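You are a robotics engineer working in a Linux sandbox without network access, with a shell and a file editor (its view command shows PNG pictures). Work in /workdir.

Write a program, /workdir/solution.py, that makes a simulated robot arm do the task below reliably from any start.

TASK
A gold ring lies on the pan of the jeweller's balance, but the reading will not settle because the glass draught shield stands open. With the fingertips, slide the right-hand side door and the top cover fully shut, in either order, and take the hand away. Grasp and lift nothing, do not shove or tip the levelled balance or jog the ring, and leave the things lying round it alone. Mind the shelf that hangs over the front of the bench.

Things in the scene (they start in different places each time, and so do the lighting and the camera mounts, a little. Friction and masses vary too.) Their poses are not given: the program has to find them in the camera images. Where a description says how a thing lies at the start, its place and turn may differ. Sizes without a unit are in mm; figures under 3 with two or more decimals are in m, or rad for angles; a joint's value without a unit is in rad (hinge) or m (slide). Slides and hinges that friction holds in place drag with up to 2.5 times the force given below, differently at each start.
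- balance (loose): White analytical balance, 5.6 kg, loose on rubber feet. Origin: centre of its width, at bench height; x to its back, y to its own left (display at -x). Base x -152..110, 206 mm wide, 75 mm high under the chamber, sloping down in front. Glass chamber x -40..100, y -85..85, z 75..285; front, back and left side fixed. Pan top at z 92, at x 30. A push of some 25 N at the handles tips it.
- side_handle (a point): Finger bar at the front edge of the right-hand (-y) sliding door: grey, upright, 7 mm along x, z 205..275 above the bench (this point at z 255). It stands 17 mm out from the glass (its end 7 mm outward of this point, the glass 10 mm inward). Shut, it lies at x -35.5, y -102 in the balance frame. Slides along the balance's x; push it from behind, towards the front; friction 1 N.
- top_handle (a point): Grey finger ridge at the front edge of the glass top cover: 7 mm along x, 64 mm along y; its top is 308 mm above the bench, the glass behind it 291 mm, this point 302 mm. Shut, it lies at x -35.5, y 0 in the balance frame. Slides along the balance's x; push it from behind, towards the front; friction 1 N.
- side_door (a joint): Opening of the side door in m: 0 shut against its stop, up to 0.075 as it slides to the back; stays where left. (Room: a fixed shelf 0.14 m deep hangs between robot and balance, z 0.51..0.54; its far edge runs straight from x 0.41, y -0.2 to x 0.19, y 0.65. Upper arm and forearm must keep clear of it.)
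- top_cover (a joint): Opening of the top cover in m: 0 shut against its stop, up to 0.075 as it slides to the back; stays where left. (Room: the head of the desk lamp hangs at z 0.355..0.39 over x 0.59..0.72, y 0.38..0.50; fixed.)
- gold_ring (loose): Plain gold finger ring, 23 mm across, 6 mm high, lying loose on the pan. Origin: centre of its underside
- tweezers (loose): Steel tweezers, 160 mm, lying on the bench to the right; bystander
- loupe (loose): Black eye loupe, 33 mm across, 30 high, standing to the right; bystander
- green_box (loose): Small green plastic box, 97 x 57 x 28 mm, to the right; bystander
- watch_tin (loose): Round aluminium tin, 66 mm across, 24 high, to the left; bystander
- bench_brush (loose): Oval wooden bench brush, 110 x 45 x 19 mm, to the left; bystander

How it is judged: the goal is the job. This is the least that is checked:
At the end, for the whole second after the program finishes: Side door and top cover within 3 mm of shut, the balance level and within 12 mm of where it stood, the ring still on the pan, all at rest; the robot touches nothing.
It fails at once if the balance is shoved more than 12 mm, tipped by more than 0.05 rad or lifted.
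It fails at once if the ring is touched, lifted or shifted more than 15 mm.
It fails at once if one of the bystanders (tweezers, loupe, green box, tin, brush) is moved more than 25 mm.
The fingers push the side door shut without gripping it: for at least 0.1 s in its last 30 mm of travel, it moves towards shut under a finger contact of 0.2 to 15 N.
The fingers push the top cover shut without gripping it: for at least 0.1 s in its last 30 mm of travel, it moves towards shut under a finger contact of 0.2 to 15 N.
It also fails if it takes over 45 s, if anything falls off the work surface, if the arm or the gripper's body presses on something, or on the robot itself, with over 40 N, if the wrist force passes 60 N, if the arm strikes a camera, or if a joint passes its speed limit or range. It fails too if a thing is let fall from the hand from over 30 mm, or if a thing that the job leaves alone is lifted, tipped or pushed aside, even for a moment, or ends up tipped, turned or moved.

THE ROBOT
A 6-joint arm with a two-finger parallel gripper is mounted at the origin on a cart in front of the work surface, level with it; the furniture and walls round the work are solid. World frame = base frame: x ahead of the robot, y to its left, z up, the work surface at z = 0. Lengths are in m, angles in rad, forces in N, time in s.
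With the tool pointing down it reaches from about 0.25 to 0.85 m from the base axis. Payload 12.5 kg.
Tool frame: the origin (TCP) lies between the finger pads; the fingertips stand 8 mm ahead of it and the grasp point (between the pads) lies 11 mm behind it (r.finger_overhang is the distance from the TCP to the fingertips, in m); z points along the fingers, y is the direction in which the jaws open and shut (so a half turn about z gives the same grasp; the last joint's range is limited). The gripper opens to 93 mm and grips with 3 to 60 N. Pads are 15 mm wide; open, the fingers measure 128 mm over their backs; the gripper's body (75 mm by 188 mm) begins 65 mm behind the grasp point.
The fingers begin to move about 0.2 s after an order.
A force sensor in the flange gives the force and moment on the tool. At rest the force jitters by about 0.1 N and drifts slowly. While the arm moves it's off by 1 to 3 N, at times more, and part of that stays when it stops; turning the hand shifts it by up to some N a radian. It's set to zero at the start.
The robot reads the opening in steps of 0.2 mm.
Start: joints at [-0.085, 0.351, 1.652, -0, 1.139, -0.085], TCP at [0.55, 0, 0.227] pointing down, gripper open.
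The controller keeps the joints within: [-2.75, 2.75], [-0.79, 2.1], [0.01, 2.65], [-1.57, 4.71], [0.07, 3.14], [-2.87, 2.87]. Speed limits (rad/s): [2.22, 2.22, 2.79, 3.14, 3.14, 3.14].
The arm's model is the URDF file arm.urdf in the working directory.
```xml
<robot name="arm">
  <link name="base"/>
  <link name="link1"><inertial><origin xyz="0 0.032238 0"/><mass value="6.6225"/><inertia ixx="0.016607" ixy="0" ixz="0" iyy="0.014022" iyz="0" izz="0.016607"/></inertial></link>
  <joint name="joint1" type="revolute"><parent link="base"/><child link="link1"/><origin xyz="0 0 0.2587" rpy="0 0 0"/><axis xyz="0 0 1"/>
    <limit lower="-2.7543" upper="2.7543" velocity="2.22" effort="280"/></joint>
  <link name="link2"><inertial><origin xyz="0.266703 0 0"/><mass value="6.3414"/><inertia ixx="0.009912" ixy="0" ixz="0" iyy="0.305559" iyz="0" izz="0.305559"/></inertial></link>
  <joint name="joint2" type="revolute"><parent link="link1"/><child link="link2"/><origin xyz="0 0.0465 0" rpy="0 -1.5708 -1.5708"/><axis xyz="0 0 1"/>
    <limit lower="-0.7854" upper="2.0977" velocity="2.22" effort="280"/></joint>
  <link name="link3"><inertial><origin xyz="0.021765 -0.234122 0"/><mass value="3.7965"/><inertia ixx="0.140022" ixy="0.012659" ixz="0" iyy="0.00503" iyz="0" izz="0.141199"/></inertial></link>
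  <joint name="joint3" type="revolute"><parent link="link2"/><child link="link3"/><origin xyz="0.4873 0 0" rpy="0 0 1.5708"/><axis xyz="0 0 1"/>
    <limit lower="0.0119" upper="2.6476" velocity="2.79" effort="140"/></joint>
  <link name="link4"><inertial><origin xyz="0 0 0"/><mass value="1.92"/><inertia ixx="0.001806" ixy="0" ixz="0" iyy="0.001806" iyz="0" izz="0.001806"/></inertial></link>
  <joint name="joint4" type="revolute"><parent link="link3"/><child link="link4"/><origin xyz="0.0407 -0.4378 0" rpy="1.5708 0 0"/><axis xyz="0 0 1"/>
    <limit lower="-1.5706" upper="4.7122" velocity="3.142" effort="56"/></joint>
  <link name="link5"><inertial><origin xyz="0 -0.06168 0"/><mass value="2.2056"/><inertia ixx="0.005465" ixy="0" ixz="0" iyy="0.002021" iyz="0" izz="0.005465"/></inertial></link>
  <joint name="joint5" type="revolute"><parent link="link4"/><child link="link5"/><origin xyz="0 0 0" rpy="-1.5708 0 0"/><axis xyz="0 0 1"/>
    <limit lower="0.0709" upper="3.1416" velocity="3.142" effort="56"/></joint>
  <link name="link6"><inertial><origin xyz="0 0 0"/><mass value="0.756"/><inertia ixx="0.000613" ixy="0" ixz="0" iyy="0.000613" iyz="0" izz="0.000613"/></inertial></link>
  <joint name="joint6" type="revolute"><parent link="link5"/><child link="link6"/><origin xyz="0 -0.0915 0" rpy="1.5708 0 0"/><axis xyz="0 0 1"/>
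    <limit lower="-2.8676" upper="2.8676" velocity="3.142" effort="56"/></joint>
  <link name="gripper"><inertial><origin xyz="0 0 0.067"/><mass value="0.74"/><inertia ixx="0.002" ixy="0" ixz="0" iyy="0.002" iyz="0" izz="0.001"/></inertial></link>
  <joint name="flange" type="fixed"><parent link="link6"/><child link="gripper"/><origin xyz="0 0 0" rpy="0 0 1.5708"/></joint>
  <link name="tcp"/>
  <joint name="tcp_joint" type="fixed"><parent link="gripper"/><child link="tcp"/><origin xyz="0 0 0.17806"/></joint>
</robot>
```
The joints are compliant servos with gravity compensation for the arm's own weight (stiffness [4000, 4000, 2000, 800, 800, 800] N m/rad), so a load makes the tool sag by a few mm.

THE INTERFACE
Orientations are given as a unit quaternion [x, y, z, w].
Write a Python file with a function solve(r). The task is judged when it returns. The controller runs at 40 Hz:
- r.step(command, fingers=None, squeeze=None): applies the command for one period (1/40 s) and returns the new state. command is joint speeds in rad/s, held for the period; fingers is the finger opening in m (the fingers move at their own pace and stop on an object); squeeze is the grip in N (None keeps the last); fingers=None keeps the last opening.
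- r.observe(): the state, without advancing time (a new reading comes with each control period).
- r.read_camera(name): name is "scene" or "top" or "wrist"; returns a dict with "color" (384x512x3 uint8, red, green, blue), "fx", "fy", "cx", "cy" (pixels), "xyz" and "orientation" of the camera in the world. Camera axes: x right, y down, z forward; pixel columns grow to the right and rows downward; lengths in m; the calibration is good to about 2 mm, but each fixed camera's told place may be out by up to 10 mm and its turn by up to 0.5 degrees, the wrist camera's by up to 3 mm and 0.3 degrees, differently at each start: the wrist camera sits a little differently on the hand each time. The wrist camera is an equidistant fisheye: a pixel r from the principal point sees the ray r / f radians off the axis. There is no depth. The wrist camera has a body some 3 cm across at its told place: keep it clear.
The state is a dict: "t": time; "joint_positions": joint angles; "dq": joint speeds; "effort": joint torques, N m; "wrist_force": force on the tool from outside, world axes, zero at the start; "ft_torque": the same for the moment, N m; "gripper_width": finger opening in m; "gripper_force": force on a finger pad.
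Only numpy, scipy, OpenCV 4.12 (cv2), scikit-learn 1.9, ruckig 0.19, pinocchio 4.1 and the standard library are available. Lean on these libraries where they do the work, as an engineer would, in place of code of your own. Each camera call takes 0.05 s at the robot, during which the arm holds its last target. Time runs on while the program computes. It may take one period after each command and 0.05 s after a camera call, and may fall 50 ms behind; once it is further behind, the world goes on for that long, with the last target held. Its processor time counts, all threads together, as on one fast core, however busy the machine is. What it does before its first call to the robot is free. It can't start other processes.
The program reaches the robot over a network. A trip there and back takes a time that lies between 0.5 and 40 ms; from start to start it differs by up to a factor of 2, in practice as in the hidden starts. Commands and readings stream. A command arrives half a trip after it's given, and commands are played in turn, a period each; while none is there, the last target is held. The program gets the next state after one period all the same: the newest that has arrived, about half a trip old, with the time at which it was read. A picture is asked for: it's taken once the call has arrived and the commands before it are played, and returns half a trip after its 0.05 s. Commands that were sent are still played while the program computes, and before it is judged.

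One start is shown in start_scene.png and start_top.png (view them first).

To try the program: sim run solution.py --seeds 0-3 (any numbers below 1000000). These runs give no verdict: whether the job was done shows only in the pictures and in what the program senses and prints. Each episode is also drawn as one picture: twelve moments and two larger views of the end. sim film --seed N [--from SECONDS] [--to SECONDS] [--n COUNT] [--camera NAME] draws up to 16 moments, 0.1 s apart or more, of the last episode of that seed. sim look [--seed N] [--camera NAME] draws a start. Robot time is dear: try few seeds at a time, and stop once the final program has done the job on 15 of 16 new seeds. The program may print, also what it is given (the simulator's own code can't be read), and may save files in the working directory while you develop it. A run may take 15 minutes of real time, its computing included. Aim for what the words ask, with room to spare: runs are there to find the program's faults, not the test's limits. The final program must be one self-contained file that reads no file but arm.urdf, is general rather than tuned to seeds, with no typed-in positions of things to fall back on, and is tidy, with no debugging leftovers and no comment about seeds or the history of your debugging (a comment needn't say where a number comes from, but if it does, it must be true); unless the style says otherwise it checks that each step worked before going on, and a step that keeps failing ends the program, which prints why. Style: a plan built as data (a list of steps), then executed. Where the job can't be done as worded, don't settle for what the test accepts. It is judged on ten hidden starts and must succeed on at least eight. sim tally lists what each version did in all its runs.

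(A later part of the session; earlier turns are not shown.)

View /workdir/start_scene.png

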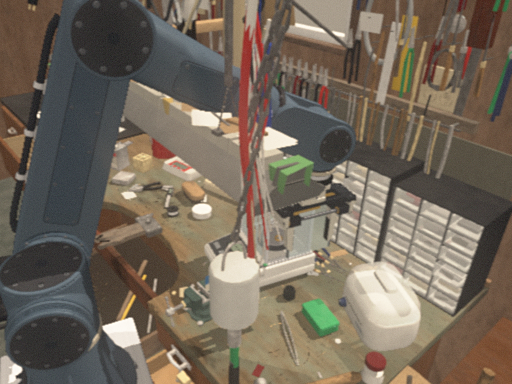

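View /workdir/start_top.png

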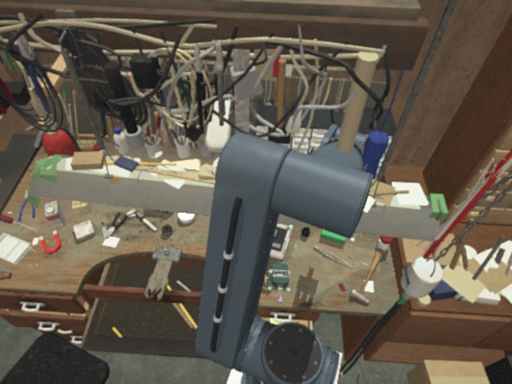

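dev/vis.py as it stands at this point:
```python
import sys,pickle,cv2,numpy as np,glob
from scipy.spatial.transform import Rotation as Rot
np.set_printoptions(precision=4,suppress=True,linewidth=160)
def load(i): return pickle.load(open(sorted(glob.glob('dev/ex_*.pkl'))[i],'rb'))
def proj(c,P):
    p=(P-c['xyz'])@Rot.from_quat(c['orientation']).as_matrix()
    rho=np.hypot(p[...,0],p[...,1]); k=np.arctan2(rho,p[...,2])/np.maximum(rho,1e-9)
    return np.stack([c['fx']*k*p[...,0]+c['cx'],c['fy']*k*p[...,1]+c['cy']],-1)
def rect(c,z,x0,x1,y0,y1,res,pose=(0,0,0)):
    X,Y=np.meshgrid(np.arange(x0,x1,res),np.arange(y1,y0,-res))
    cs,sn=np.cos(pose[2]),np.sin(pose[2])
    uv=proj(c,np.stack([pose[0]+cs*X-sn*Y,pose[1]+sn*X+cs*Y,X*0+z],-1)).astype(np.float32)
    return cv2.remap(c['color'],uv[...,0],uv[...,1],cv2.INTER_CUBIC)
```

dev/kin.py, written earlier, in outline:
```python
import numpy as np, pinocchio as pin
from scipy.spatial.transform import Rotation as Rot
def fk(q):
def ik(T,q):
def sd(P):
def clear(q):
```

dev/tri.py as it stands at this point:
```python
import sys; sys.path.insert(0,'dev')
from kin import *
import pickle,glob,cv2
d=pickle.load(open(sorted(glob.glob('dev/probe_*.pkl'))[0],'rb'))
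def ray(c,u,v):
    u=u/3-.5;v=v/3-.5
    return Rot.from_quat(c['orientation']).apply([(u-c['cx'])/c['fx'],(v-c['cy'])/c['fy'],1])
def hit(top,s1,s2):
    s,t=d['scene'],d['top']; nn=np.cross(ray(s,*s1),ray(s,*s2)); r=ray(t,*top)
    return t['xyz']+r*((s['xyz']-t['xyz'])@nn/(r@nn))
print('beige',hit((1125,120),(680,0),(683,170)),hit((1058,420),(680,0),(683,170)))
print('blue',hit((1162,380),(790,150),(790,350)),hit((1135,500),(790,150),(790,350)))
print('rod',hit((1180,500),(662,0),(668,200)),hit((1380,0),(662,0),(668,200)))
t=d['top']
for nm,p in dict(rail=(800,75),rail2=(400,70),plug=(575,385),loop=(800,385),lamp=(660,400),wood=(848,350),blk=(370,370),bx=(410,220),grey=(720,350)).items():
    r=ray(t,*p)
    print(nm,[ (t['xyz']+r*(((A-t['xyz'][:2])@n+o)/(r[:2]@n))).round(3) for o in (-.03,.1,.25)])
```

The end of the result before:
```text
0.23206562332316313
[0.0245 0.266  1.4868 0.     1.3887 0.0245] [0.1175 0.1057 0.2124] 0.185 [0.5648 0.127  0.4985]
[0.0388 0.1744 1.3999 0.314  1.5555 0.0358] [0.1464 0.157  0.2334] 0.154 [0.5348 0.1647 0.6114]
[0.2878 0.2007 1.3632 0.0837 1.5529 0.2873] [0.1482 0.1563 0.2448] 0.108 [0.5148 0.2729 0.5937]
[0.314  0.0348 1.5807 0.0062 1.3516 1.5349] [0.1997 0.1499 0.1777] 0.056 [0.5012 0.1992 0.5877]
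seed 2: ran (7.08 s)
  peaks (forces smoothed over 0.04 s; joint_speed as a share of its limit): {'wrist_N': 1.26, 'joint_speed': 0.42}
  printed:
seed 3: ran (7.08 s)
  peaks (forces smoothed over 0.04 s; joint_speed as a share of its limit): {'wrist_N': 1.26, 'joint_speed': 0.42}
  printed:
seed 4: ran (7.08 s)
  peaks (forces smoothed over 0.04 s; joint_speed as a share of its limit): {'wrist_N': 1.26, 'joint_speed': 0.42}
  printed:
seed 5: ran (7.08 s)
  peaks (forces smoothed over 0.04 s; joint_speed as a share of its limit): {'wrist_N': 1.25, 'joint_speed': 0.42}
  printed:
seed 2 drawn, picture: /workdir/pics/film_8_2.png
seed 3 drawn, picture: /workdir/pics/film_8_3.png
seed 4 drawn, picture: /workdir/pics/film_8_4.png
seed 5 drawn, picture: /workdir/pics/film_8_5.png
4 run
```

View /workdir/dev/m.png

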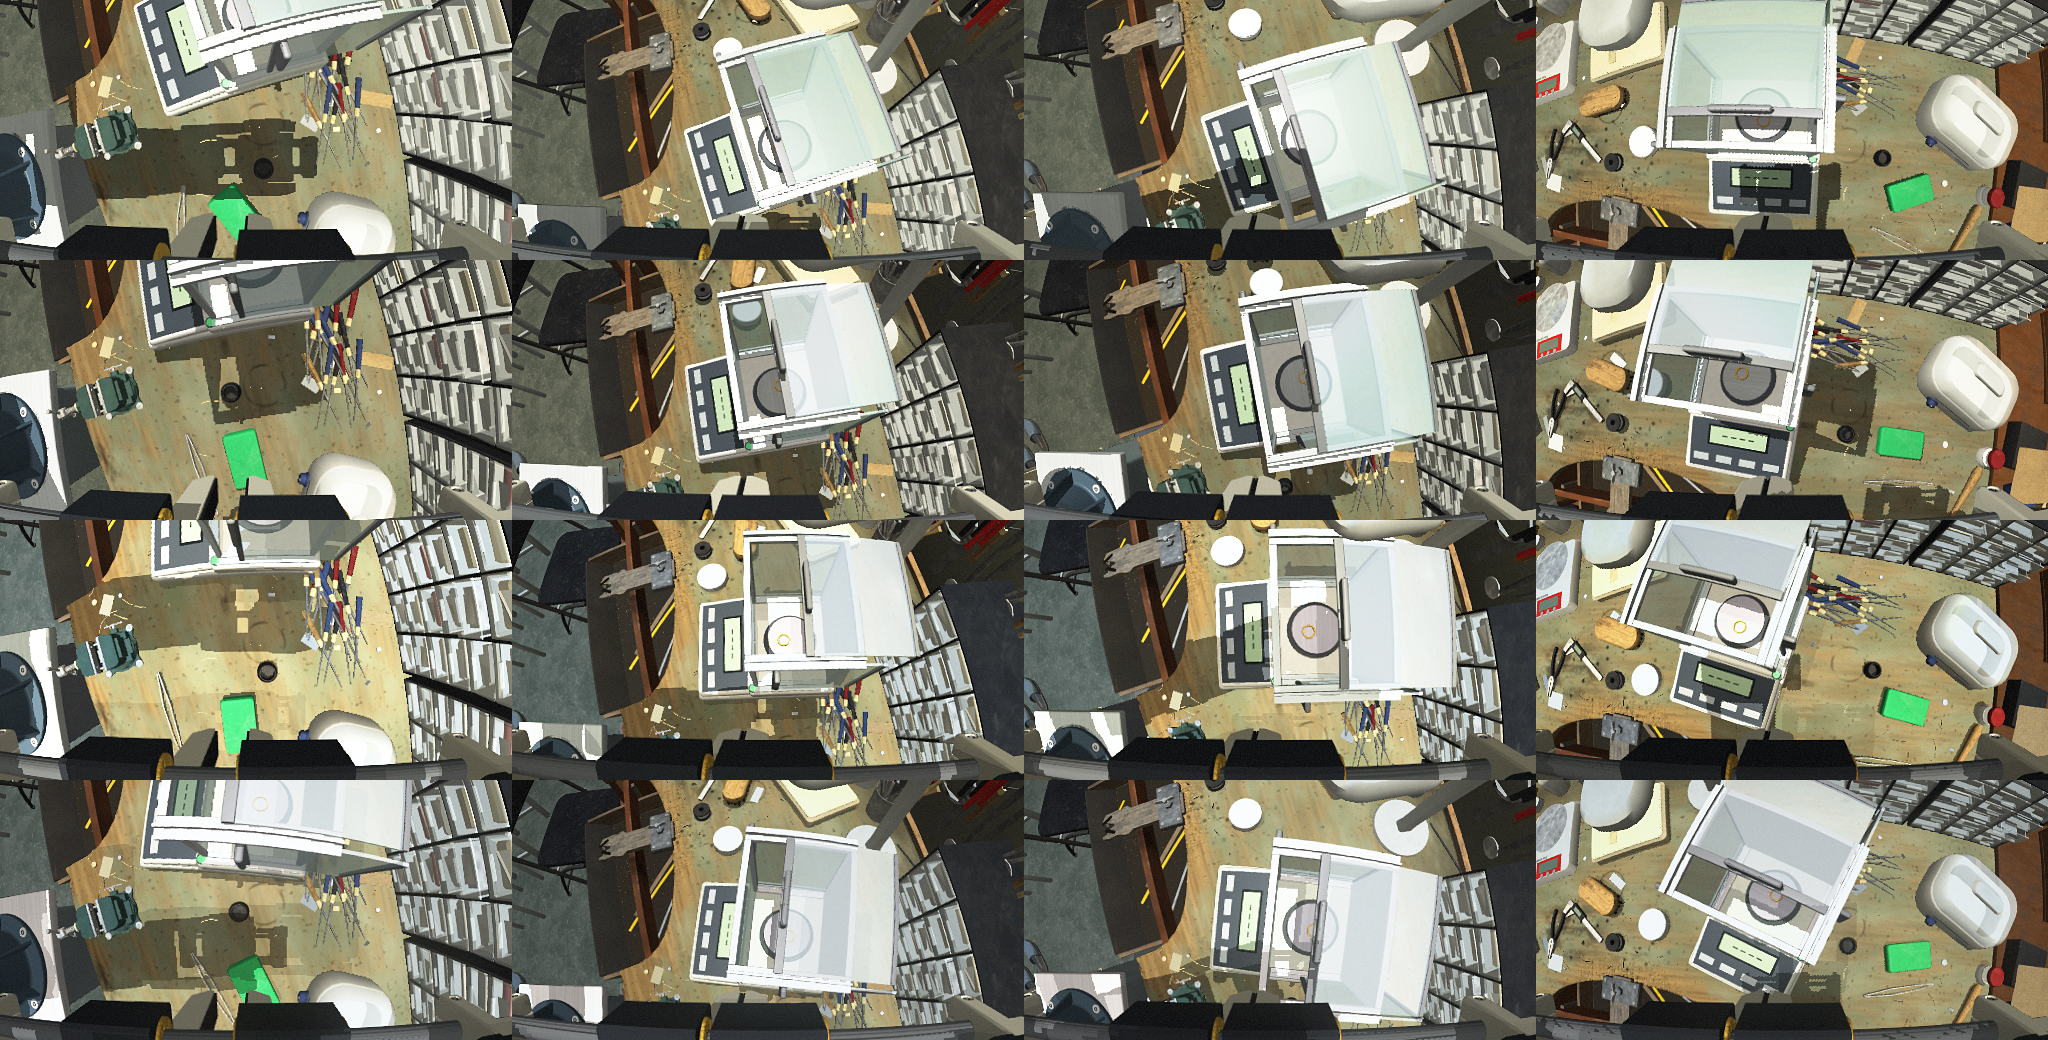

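```bash
cd /workdir; python3 - <<'E'
import sys; sys.path.insert(0,'dev')
from vis import *
def grid(im,x0,y1,res,step=.02):
    im=np.ascontiguousarray(im[...,::-1])
    for x in np.arange(np.ceil(x0/step)*step,x0+im.shape[1]*res,step):
        u=int(round((x-x0)/res)); cv2.line(im,(u,0),(u,12),(0,0,255),1); cv2.putText(im,'%d'%round(x*1000),(u-12,26),0,.4,(0,0,255),1)
    for y in np.arange(np.floor(y1/step)*step,y1-im.shape[0]*res,-step):
        v=int(round((y1-y)/res)); cv2.line(im,(0,v),(12,v),(0,0,255),1); cv2.putText(im,'%d'%round(y*1000),(14,v+4),0,.4,(0,0,255),1)
    return im
o=load(0); p=(.502,.2885,.003)
im=[grid(rect(o[i],.287,-.06,.19,-.125,.125,.00025,p),-.06,.125,.00025) for i in (1,4)]
cv2.imwrite('dev/m.png',np.hstack(im))
o=load(3)
im=[cv2.resize(o[i]['color'][r:r+160,c:c+160,::-1],None,fx=6,fy=6,interpolation=cv2.INTER_CUBIC) for i,r,c in ((1,50,170),(2,40,180),(3,70,120))]
cv2.imwrite('dev/m2.png',np.hstack(im))
E
```

View /workdir/dev/m.png

View /workdir/dev/m2.png

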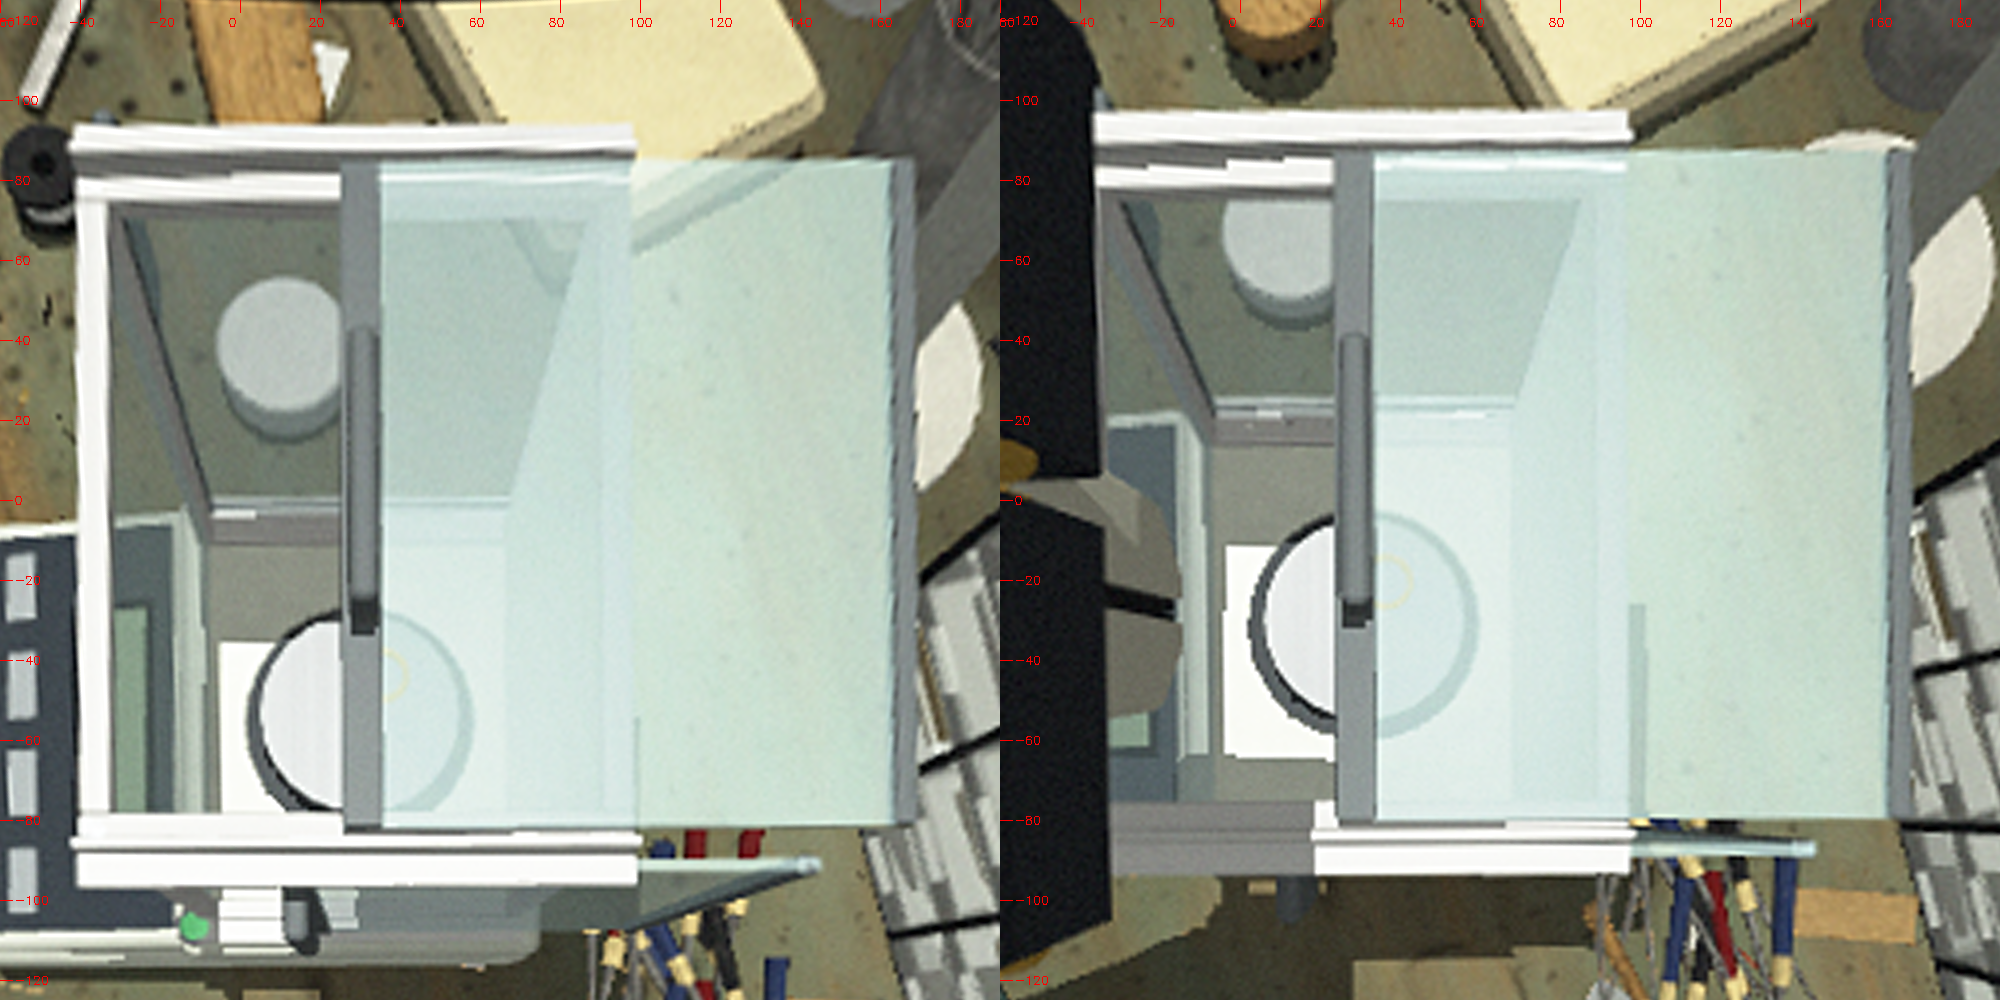

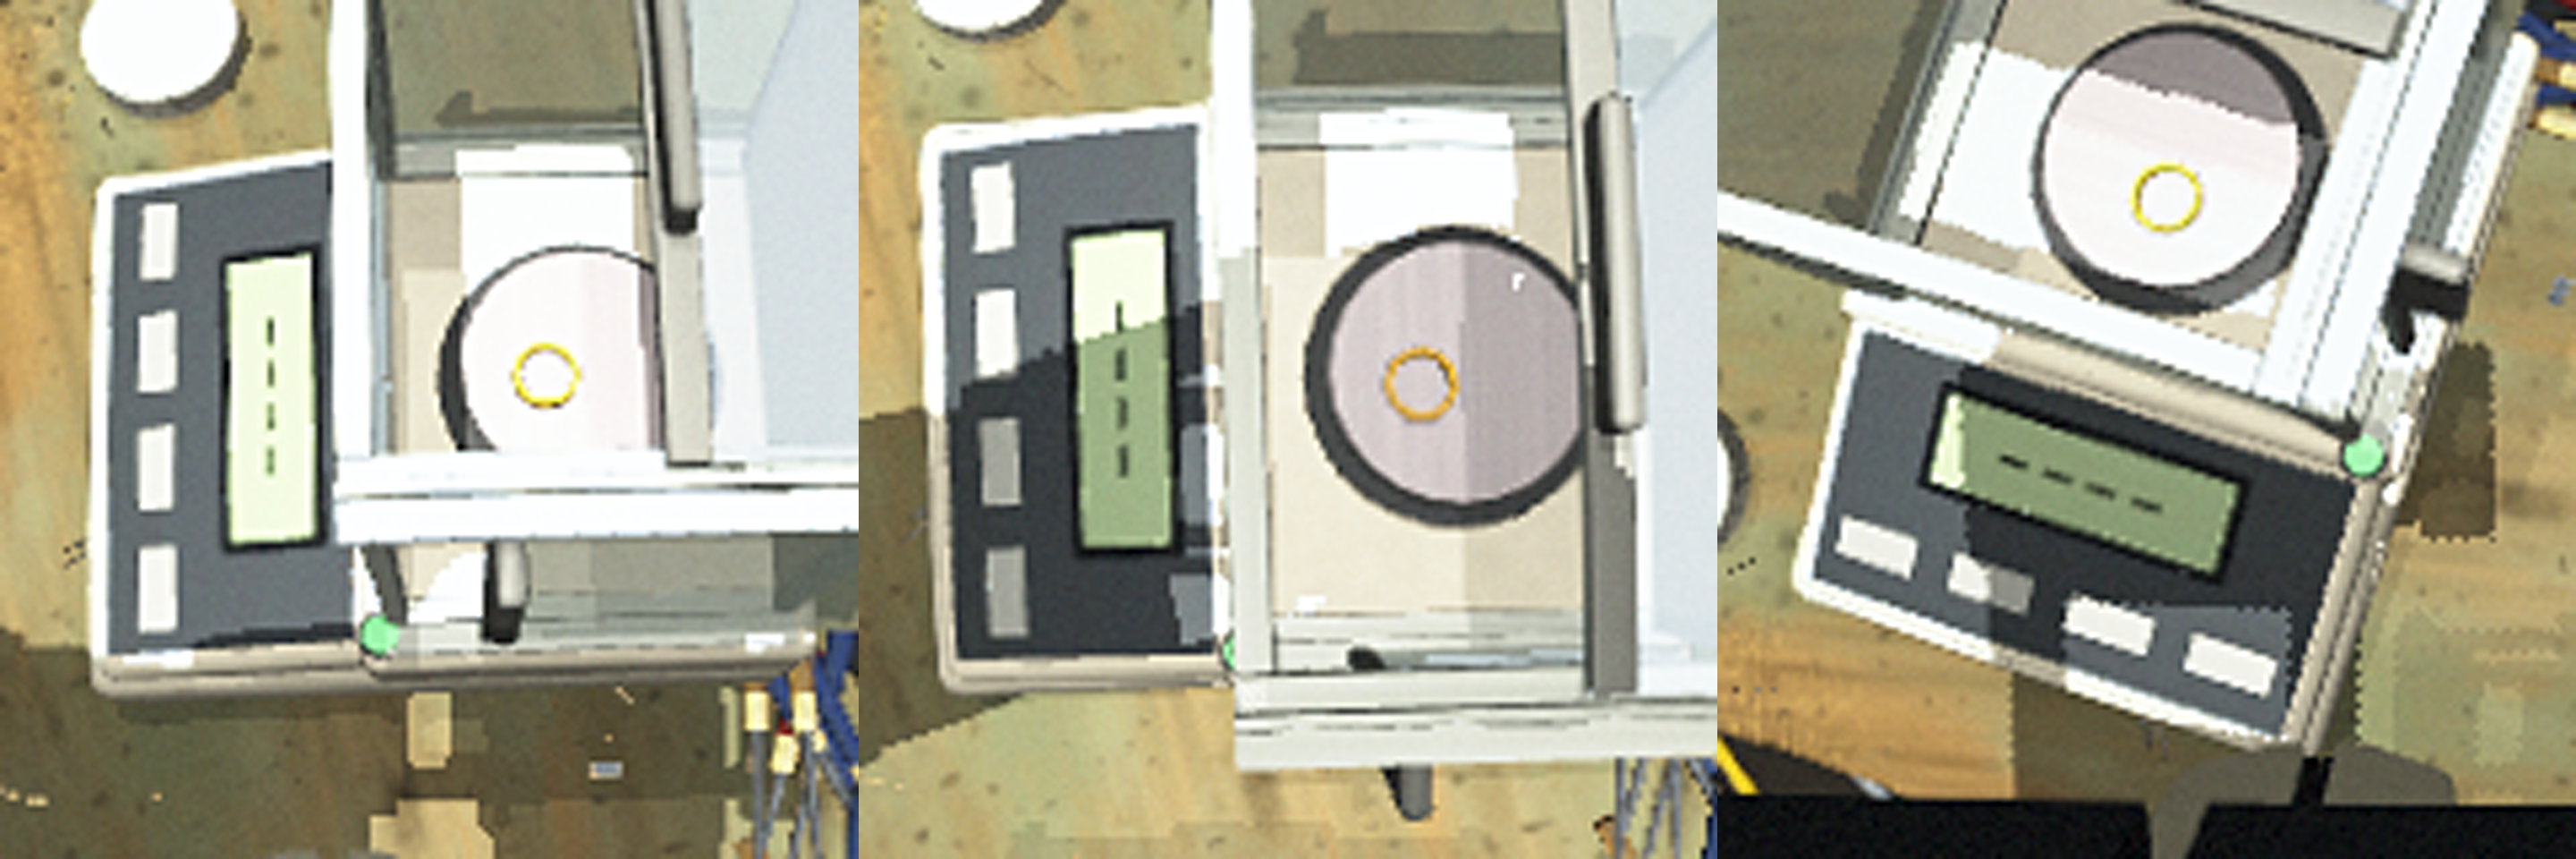

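```bash
cd /workdir; python3 - <<'E'
import sys; sys.path.insert(0,'dev')
from vis import *
o=load(3); S=5.367
off={1:(0,50,170),2:(858.7,40,180),3:(1717.3,70,120)}
def ray(i,u,v):
    c=o[i]; u=(u-off[i][0])/S+off[i][2]-.5; v=v/S+off[i][1]-.5
    a=np.array([(u-c['cx'])/c['fx'],(v-c['cy'])/c['fy']]); t=np.linalg.norm(a)
    return c['xyz'],Rot.from_quat(c['orientation']).apply([*(a/t*np.sin(t)),np.cos(t)])
def tri(*ps):
    A=0;b=0
    for i,p in zip((1,2,3),ps):
        if p is None: continue
        c,d=ray(i,*p); N=np.eye(3)-np.outer(d,d); A=A+N;b=b+N@c
    return np.linalg.solve(A,b)
P=dict(pFL=[(114,197),(941,155),(1812,578)],pFR=[(107,655),(957,657),(2283,735)],pBL=[None,(1196,122),(1868,328)],
lFL=[(229,264),(1073,236),(1930,480)],lBL=[(311,254),(1165,229),(1950,392)],lBR=[(315,540),(1171,546),(2240,487)],lFR=[(230,543),(1082,548),(2218,574)],
k1=[(160,241),(994,207),(1877,546)],k2=[(157,352),(997,332),(1991,584)],k3=[(156,468),(1001,462),(2109,624)],k4=[(157,589),(1007,592),(2230,665)],pan=[None,(1453,371),(2172,160)],cornerR=[(337,543),(1237,768),None])
W={k:tri(*v) for k,v in P.items()}
d=W['pFL']-W['pFR']; yaw=np.arctan2(-d[0],d[1]); R=Rot.from_euler('z',yaw).as_matrix(); O=W['pan']-R@[.03,0,0]; O[2]=0
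print(O,yaw)
for k in W: print(k,((W[k]-O)@R*1000).round(1))
E
```

```text
[0.5452 0.3237 0.    ] 0.02980199382480857
pFL [-141.1   85.6   54.9]
pFR [-141.1  -90.2   51.3]
pBL [-51.6  90.7  58.9]
lFL [-94.8  51.5  62.2]
lBL [-63.7  50.8  70.7]
lBR [-64.1 -54.3  69.8]
lFR [-94.  -54.3  66.4]
k1 [-122.5   65.    56.2]
k2 [-122.5   21.1   55.6]
k3 [-121.9  -23.7   58.6]
k4 [-121.8  -67.6   58.2]
pan [30.   0.  79.9]
cornerR [-40.4 -96.1 283.2]
```

```bash
cd /workdir; cat > dev/bundle.py <<'E'
import sys; sys.path.insert(0,'dev')
from vis import *
from scipy.optimize import least_squares
from scipy.ndimage import map_coordinates
G=dict(pz=60,ps=.25,pf=-142,pb=-52,pw=89,lf=-95,lb=-64,lw=53,ldz=1.5,kf=-128,kb=-116,kp=44,kw=15,kdz=2,rr=48,rz=80,fx=-40,fz=285,ry=96,rzz=283,fi=-32,pr=42)
def model(g):
    E=[]
    def seg(a,b,br,n):
        a,b=np.array(a,float),np.array(b,float); t=(b-a)/np.linalg.norm(b-a)
        for s in (np.arange(n)+.5)/n*.84+.08: E.append([a+s*(b-a),t,br])
    def rect(x0,x1,y0,y1,dz,sg,nx,ny):
        p=lambda x,y:(x,y,g['pz']+g['ps']*(x+100)+dz)
        seg(p(x0,y0),p(x0,y1),(sg,0,0),ny);seg(p(x1,y0),p(x1,y1),(-sg,0,0),ny)
        seg(p(x0,y0),p(x1,y0),(0,sg,0),nx);seg(p(x0,y1),p(x1,y1),(0,-sg,0),nx)
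    rect(g['pf'],g['pb'],-g['pw'],g['pw'],0,-1,8,14)
    rect(g['lf'],g['lb'],-g['lw'],g['lw'],g['ldz'],1,4,10)
    for k in(-1.5,-.5,.5,1.5): rect(g['kf'],g['kb'],k*g['kp']-g['kw'],k*g['kp']+g['kw'],g['kdz'],1,1,3)
    for a in np.arange(24)*np.pi/12:
        u=np.array([np.cos(a),np.sin(a),0]); E.append([[30,0,g['rz']]+g['rr']*u,[-u[1],u[0],0],u])
    for a in np.arange(24)*np.pi/12:
        u=np.array([np.cos(a),np.sin(a),0]); E.append([[30,0,92]+g['pr']*u,[-u[1],u[0],0],-u])
    seg((g['fx'],-85,g['fz']),(g['fx'],85,g['fz']),(1,0,0),20)
    seg((g['fi'],-75,g['fz']),(g['fi'],75,g['fz']),(-1,0,0),12)
    for s in(-1,1): seg((-40,s*g['ry'],g['rzz']),(100,s*g['ry'],g['rzz']),(0,-s,0),20)
    E=np.array(E,float); return E[:,0]/1000,E[:,1],E[:,2]
def pr(c,P,x):
    W=P@Rot.from_euler('z',x[2]).as_matrix().T+[x[0],x[1],0]
    p=((W-c['xyz'])@c['R']-x[3:6])@Rot.from_rotvec(x[6:9]).as_matrix()
    rho=np.hypot(p[...,0],p[...,1]); k=np.arctan2(rho,p[...,2])/np.maximum(rho,1e-9)
    return np.stack([c['fx']*k*p[...,0]+c['cx'],c['fy']*k*p[...,1]+c['cy']],-1)
def prep(c):
    c['R']=Rot.from_quat(c['orientation']).as_matrix(); c['g']=cv2.GaussianBlur(c['color'].astype(np.float32).mean(2),(0,0),.7)
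def normals(c,m,x):
    P,T,B=m; u=pr(c,P,x); t=pr(c,P+1e-3*T,x)-u; b=pr(c,P+1e-3*B,x)-u
    n=np.c_[-t[:,1],t[:,0]]; n/=np.linalg.norm(n,axis=1)[:,None]; return u,n*np.sign((n*b).sum(1))[:,None]
def match(c,m,x,w):
    u,n=normals(c,m,x); s=np.arange(-w-.5,w+.51,.25); q=u[:,None]+s[None,:,None]*n[:,None]
    I=map_coordinates(c['g'],[q[...,1],q[...,0]],order=1); g=I[:,4:]-I[:,:-4]; s=s[2:-2]
    k=g.argmax(1); ok=(g.max(1)>8)&(k>0)&(k<len(s)-1)&(u[:,1]>4)&(u[:,1]<212)&(u[:,0]>4)&(u[:,0]<508)
    return u+s[k][:,None]*n,n,ok
def coarse(cs,m):
    best=(-1e9,)
    for yaw in np.arange(-.4,.5,.03):
        X,Y=np.meshgrid(np.arange(.46,.6,.004),np.arange(.22,.38,.004)); sh=np.stack([X.ravel(),Y.ravel(),0*X.ravel()],1); sc=0
        for c in cs:
            _,n=normals(c,m,np.r_[.52,.3,yaw,np.zeros(6)])
            L=cv2.GaussianBlur(np.log(c['g']+15),(0,0),1.5); gx=cv2.Sobel(L,-1,1,0)/8; gy=cv2.Sobel(L,-1,0,1)/8
            W=m[0]@Rot.from_euler('z',yaw).as_matrix().T+sh[:,None]; u=pr(c,W,np.zeros(9)).astype(np.float32)
            v=cv2.remap(gx,u[...,0],u[...,1],1)*n[:,0]+cv2.remap(gy,u[...,0],u[...,1],1)*n[:,1]
            sc=sc+np.clip(v/.08,-1,1).mean(1)/len(cs)
        if sc.max()>best[0]: best=(sc.max(),*sh[sc.argmax(),:2],yaw)
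    return best
if __name__=='__main__':
    S=[load(i)[1:] for i in range(5)]
    for o in S:
        for c in o: prep(c)
    X=[]
    for o in S:
        b=coarse(o[:3],model(G)); print(np.array(b)); X.append(np.r_[b[1:],np.zeros(6)])
    X=np.array(X); keys=[k for k in G]; g0=np.array([G[k] for k in keys],float); g=g0.copy()
    for w in(4,3,3,2,2,1.5):
        m=model(dict(zip(keys,g))); Ms=[[match(c,m,x,w) for c in o] for o,x in zip(S,X)]
        def res(v):
            g=v[:len(keys)]; X=v[len(keys):].reshape(-1,9); P=model(dict(zip(keys,g)))[0]
            r=[((pr(c,P[ok],x)-t[ok])*n[ok]).sum(1) for o,x,M in zip(S,X,Ms) for c,(t,n,ok) in zip(o,M)]
            return np.concatenate(r+[(X[:,3:6]/.002).ravel(),(X[:,6:]/.003).ravel(),(g-g0)/20])
        sol=least_squares(res,np.r_[g,X.ravel()],loss='soft_l1',f_scale=.4,x_scale='jac',max_nfev=15)
        g=sol.x[:len(keys)]; X=sol.x[len(keys):].reshape(-1,9); print(w,len(sol.fun),np.median(np.abs(sol.fun)))
    print({k:round(float(v),2) for k,v in zip(keys,g)}); print(X)
    pickle.dump((dict(zip(keys,g)),X),open('dev/fit.pkl','wb'))
    ims=[]
    for o,x in list(zip(S,X))[1:]:
        row=[]
        for c in o[:3]:
            u=pr(c,m[0],x); l=int(u[:,0].mean())-100; im=cv2.resize(c['color'][:220,l:l+240,::-1],None,fx=2.5,fy=2.5,interpolation=cv2.INTER_CUBIC)
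            ok=match(c,m,x,1.5)[2]
            for p,k in zip(u,ok): cv2.circle(im,(int((p[0]-l+.5)*2.5),int((p[1]+.5)*2.5)),2,(0,200,0) if k else (0,0,255),-1)
            row.append(im)
        ims.append(np.hstack(row))
    cv2.imwrite('dev/m.png',np.vstack(ims))
E
time python3 dev/bundle.py
```

View /workdir/dev/m.png

```text
[0.6825 0.5    0.288  0.02  ]
[0.7895 0.536  0.268  0.32  ]
[0.8635 0.524  0.296  0.17  ]
[0.7554 0.544  0.324  0.05  ]
[ 0.7722  0.536   0.26   -0.1   ]
4 3365 0.21063064441802146
3 3300 0.22122625308593813
3 3290 0.24370753432120762
2 3259 0.2369304461722408
2 3258 0.24440327380072766
1.5 3229 0.24220423431348115
{'pz': 61.71, 'ps': 0.21, 'pf': -141.03, 'pb': -51.44, 'pw': 88.65, 'lf': -93.97, 'lb': -63.79, 'lw': 51.86, 'ldz': 2.39, 'kf': -128.54, 'kb': -115.07, 'kp': 43.96, 'kw': 14.88, 'kdz': 1.4, 'rr': 49.56, 'rz': 78.03, 'fx': -39.76, 'fz': 284.11, 'ry': 95.65, 'rzz': 284.78, 'fi': -32.04, 'pr': 41.55}
[[ 0.5013  0.29    0.0055 -0.0006 -0.0018  0.0012  0.0009  0.0035  0.0026]
 [ 0.5369  0.2665  0.306   0.0003 -0.0001  0.0018  0.0016  0.0023  0.0001]
 [ 0.5244  0.2972  0.1721  0.0003 -0.0019  0.0002  0.0002 -0.0018 -0.    ]
 [ 0.5442  0.3206  0.0337  0.0001  0.0025  0.0003  0.0004 -0.0007  0.0001]
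 [ 0.538   0.2609 -0.1053  0.0009  0.0012 -0.001   0.0018  0.0001  0.0002]]

real	0m27.330s
user	0m36.083s
sys	0m3.188s
```

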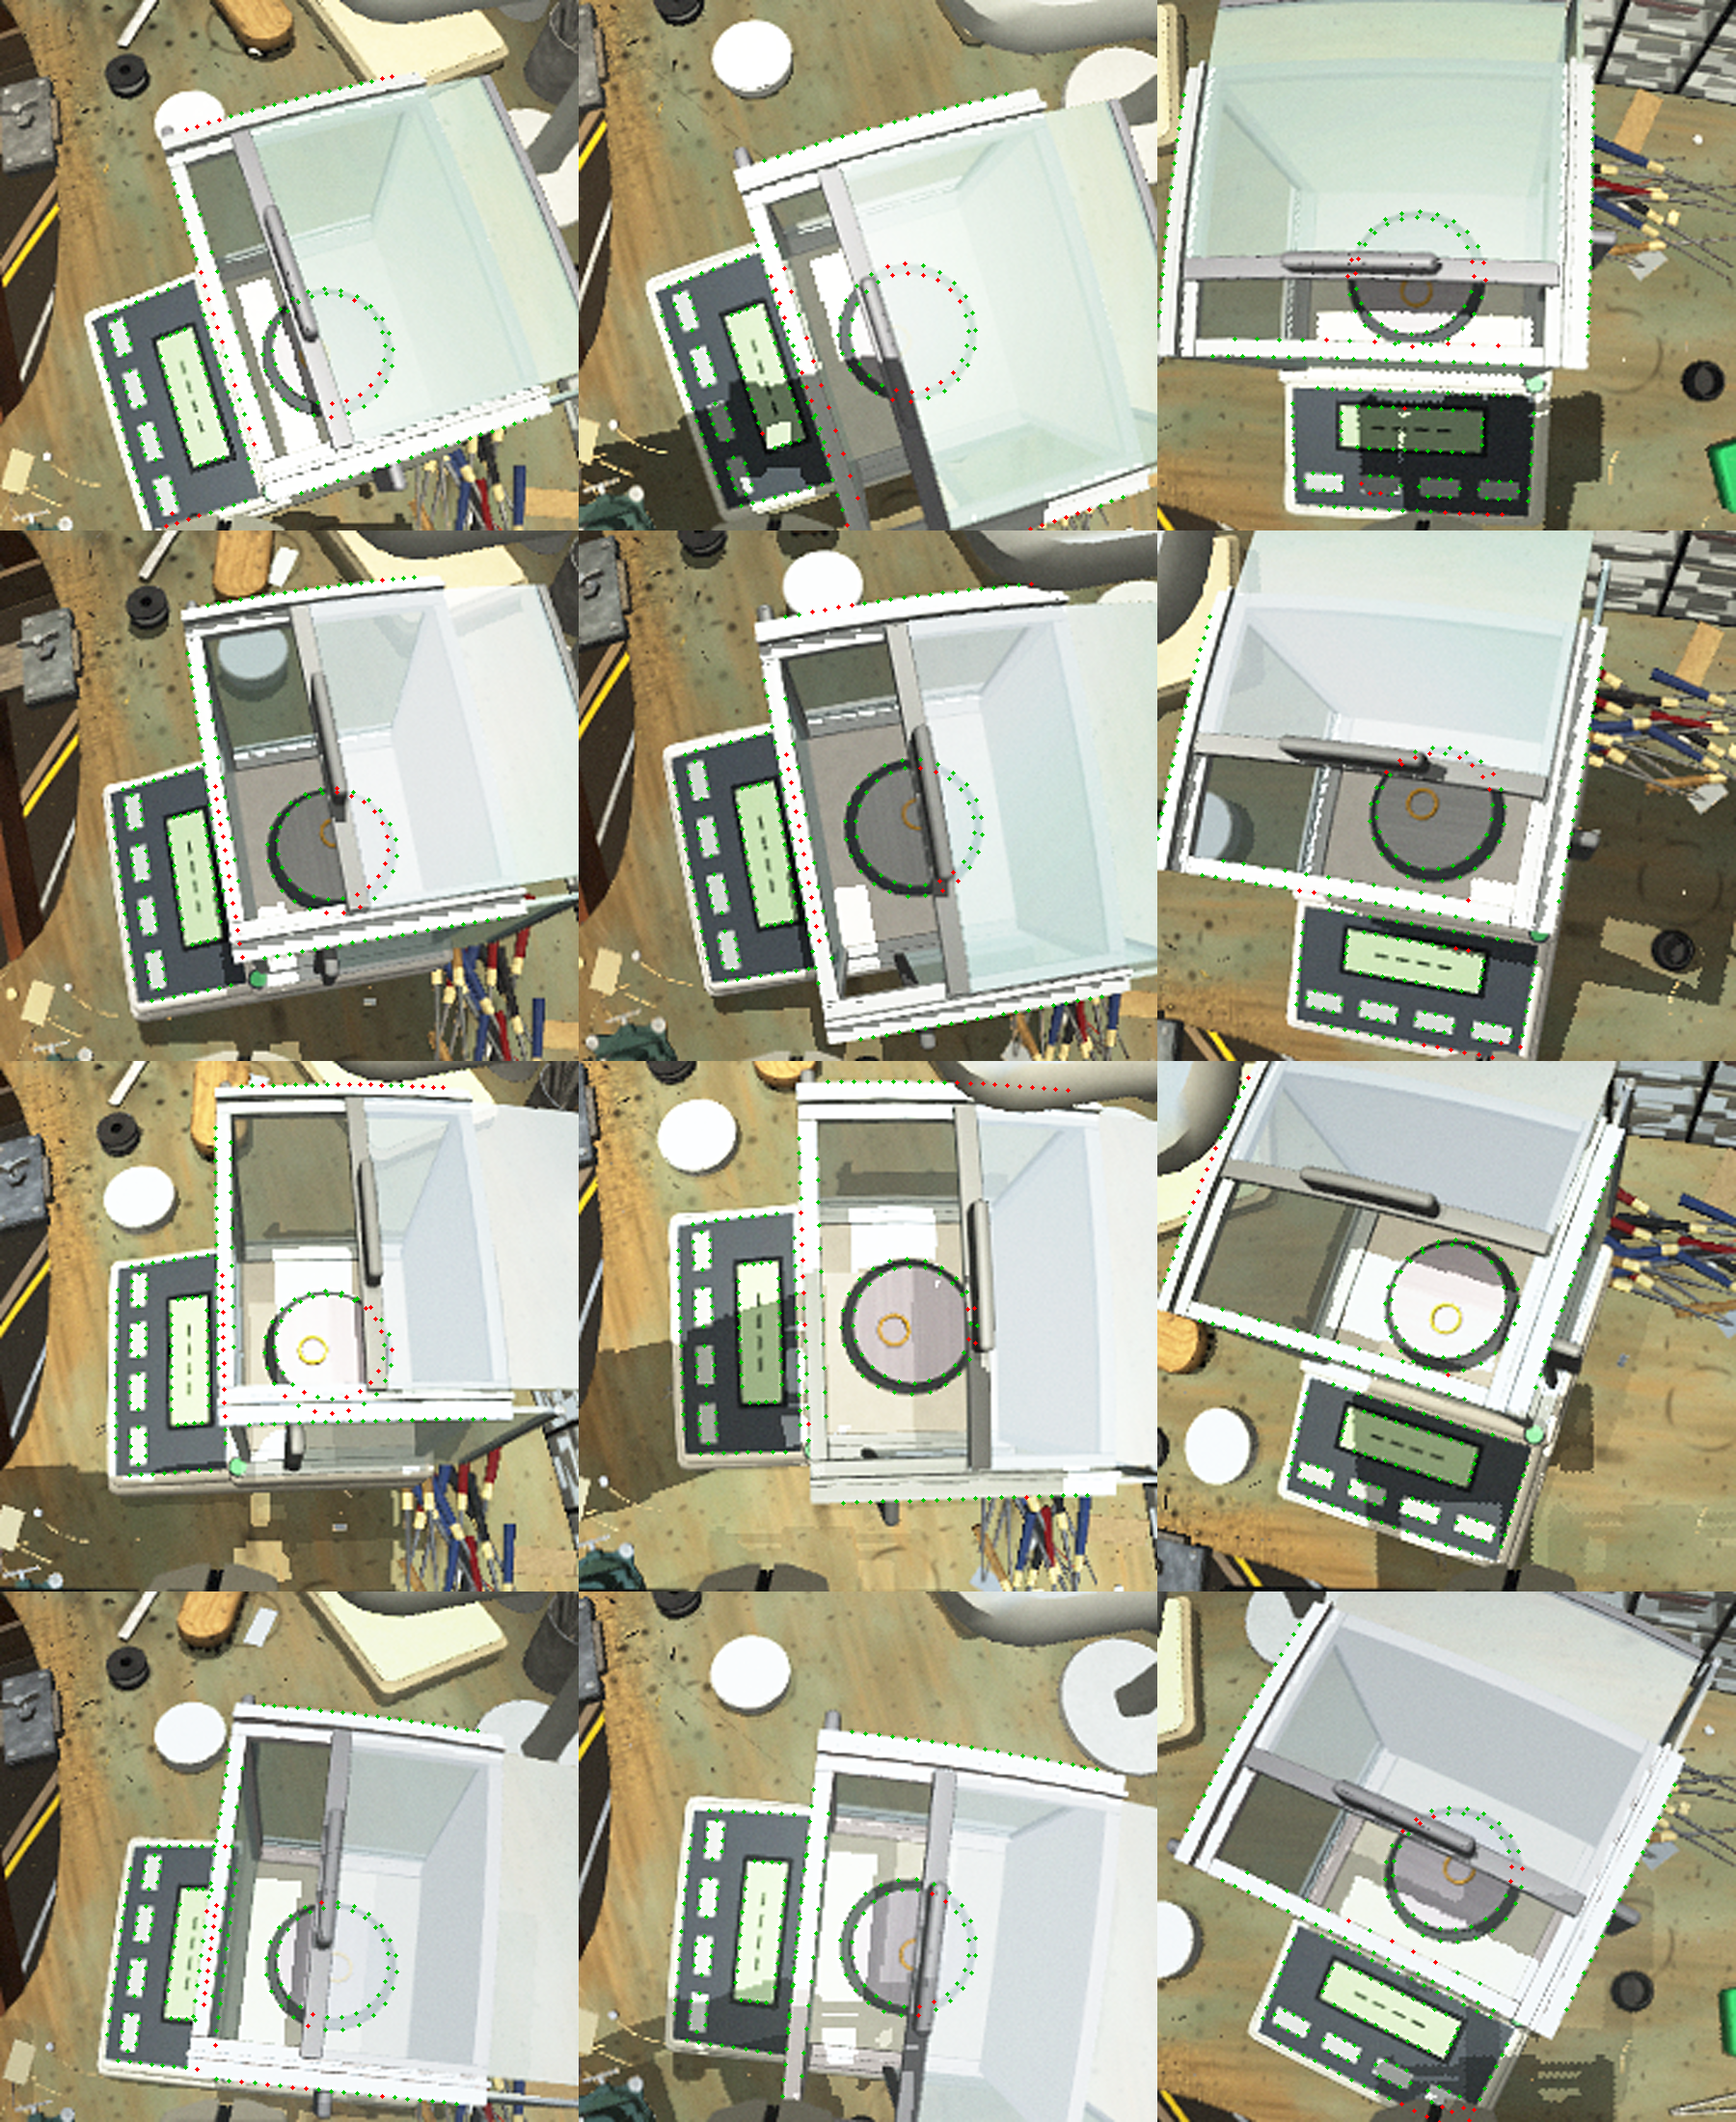

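```bash
cd /workdir; cat > dev/att.py <<'E'
import sys; sys.path.insert(0,'dev')
from kin import *
import itertools
R0=np.array([[0,1,0],[1,0,0],[0,0,-1.]])
def line(q):
    fk(q); s=np.linspace(0,1,60)[:,None]; el=D.oMi[3].translation; w=D.oMi[4].translation
    return sd(el+s*(w-el)).min()
body=np.array(list(itertools.product(np.linspace(-.0375,.0375,4),np.linspace(-.094,.094,12),(-.076,-.11,-.15))))
body=np.vstack([body,[[.082,.015,-.1435]]])
def lamp(T):
    P=body@T.rotation.T+T.translation
    return np.linalg.norm(np.maximum(0,np.maximum([.59,.38,.355]-P,P-[.72,.5,.39])),axis=1).min()
def bs(T): return sd(body@T.rotation.T+T.translation).min()
print('start',line(Q0),clear(Q0),upper(Q0))
for name,y,z,opts in(('side',-.106,.260,[(10,10,1),(10,15,1),(10,20,1),(10,25,1),(5,20,1),(10,30,1)]),('top',-.015,.305,[(0,10,1),(10,10,1),(15,10,1),(15,5,1),(10,10,0),(15,10,0),(15,10,.5)])):
  for out,back,k in opts:
    r=[]
    for x0,y0,yaw,xb in itertools.product((.48,.56),(.24,.335),(-.2,.1,.4),(-.025,.07)):
        Rb=Rot.from_euler('z',yaw).as_matrix()
        R=Rot.from_euler('xyz',[np.radians(out),np.radians(back),min(yaw,k*yaw)]).as_matrix()@R0
        T=pin.SE3(R,np.array([x0,y0,0])+Rb@[xb,y,z]); q=ik(T,Q0)
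        r.append([line(q),clear(q)[1],clear(q)[2],-upper(q),lamp(T),bs(T),q[0]])
    print(name,out,back,k,np.min(r,0))
E
python3 dev/att.py
```

```text
start 0.059509289014360006 [0.089  0.0419 0.1862] 0.23206562332316313
side 10 10 1 [ 0.0485  0.0311  0.1301 -0.3391  0.0519  0.0958  0.0321]
side 10 15 1 [ 0.0544  0.014   0.1504 -0.3748  0.0457  0.0951  0.0243]
side 10 20 1 [ 0.0412  0.0157  0.1703 -0.4182  0.0393  0.0966  0.0171]
side 10 25 1 [ 0.044   0.0153  0.1897 -0.4723  0.0334  0.101   0.0106]
side 5 20 1 [ 0.0405  0.0184  0.1814 -0.4121  0.0268  0.0961  0.0496]
side 10 30 1 [ 0.0436  0.013   0.2089 -0.5427  0.0286  0.108   0.0048]
top 0 10 1 [ 0.0747  0.0376  0.1935 -0.2996  0.      0.0835  0.226 ]
top 10 10 1 [ 0.0772  0.0399  0.172  -0.3063  0.      0.078   0.1636]
top 15 10 1 [ 0.0775  0.0401  0.1605 -0.3105  0.      0.0775  0.132 ]
top 15 5 1 [ 0.0776  0.0547  0.1409 -0.2812  0.      0.0753  0.1434]
top 10 10 0 [ 0.089   0.0541  0.172  -0.2808  0.0078  0.078   0.1636]
top 15 10 0 [ 0.0828  0.0583  0.1605 -0.2751  0.015   0.0775  0.132 ]
top 15 10 0.5 [ 0.0828  0.0497  0.1605 -0.2929  0.      0.0775  0.132 ]
```

```bash
cd /workdir; cat >> dev/tri.py <<'E'
print('---')
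def sh(p): return np.array([(p[:2]-A)@n,p[1],p[2]]).round(3)
for tp in((80,590),(600,635),(1130,680),(1350,697)): print('near edge',sh(hit(tp,(350,345),(690,585))))
for tp in((200,505),(560,548),(1200,600)): print('crest',sh(hit(tp,(365,245),(680,420))))
# upper arm silhouettes in the arm's own frame
fk(Q0); T=D.oMi[2]
s,t=d['scene'],d['top']
for lat in(.095,.2):
  for p in((355,250),(300,600),(275,750),(140,150),(70,500),(40,680)):
    o=T.actInv(s['xyz']); r=T.rotation.T@ray(s,*p); print('side',lat,(o+r*((lat-o[2])/r[2])).round(3))
for h in(-.06,0,.05):
  for p in((640,560),(615,820),(600,1030),(845,640),(800,860)):
    o=T.actInv(t['xyz']); r=T.rotation.T@ray(t,*p); print('top',h,(o+r*((h-o[1])/r[1])).round(3))
print(T.rotation)
E
python3 dev/tri.py | sed -n '/---/,$p'
```

```text
---
near edge [-0.032  0.785  0.444]
near edge [-0.082  0.316  0.486]
near edge [-0.122 -0.081  0.519]
near edge [-0.132 -0.229  0.526]
crest [0.038 0.708 0.482]
crest [-0.036  0.359  0.536]
crest [-0.084 -0.112  0.568]
side 0.095 [0.379 0.063 0.095]
side 0.095 [0.138 0.076 0.095]
side 0.095 [0.015 0.082 0.095]
side 0.095 [ 0.406 -0.058  0.095]
side 0.095 [ 0.187 -0.068  0.095]
side 0.095 [ 0.056 -0.071  0.095]
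side 0.2 [0.352 0.078 0.2  ]
side 0.2 [0.08  0.093 0.2  ]
side 0.2 [-0.059  0.099  0.2  ]
side 0.2 [ 0.382 -0.059  0.2  ]
side 0.2 [ 0.136 -0.07   0.2  ]
side 0.2 [-0.012 -0.073  0.2  ]
top -0.06 [ 0.451 -0.06   0.19 ]
top -0.06 [ 0.233 -0.06   0.195]
top -0.06 [-0.01  -0.06   0.196]
top -0.06 [ 0.443 -0.06   0.062]
top -0.06 [ 0.264 -0.06   0.062]
top 0 [0.407 0.    0.219]
top 0 [0.163 0.    0.224]
top 0 [-0.11   0.     0.225]
top 0 [0.399 0.    0.074]
top 0 [0.198 0.    0.075]
top 0.05 [0.371 0.05  0.242]
top 0.05 [0.105 0.05  0.248]
top 0.05 [-0.192  0.05   0.249]
top 0.05 [0.362 0.05  0.085]
top 0.05 [0.143 0.05  0.085]
[[ 0.3428  0.9356  0.0845]
 [-0.0291 -0.0793  0.9964]
 [ 0.939  -0.3441 -0.    ]]
```

```bash
cd /workdir; python3 - <<'E'
import sys; sys.path.insert(0,'dev')
from vis import *
from kin import fk
ims=[]
d=pickle.load(open(sorted(glob.glob('dev/probe_*.pkl'))[0],'rb'))
w=d['wrist']; w['q']=d['s']['joint_positions']
for c in (w,load(0)[0],load(0)[6]):
    T=fk(c['q']); Y,Z=np.meshgrid(np.arange(-.08,.08,.0002),np.arange(.02,-.08,-.0002))
    P=np.stack([Y*0+.0075,Y,Z],-1)@T.rotation.T+T.translation
    uv=proj(c,P).astype(np.float32); im=np.ascontiguousarray(cv2.remap(c['color'],uv[...,0],uv[...,1],2)[...,::-1])
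    for z in np.arange(-.07,.02,.01): v=int((.02-z)/.0002); cv2.line(im,(0,v),(15,v),(0,0,255)); cv2.putText(im,'%d'%round(z*1000),(16,v),0,.4,(0,0,255))
    for y in np.arange(-.07,.08,.01): u=int((y+.08)/.0002); cv2.line(im,(u,0),(u,15),(0,0,255)); cv2.putText(im,'%d'%round(y*1000),(u-8,28),0,.4,(0,0,255))
    ims.append(im)
cv2.imwrite('dev/m.png',np.hstack(ims))
E
```

View /workdir/dev/m.png

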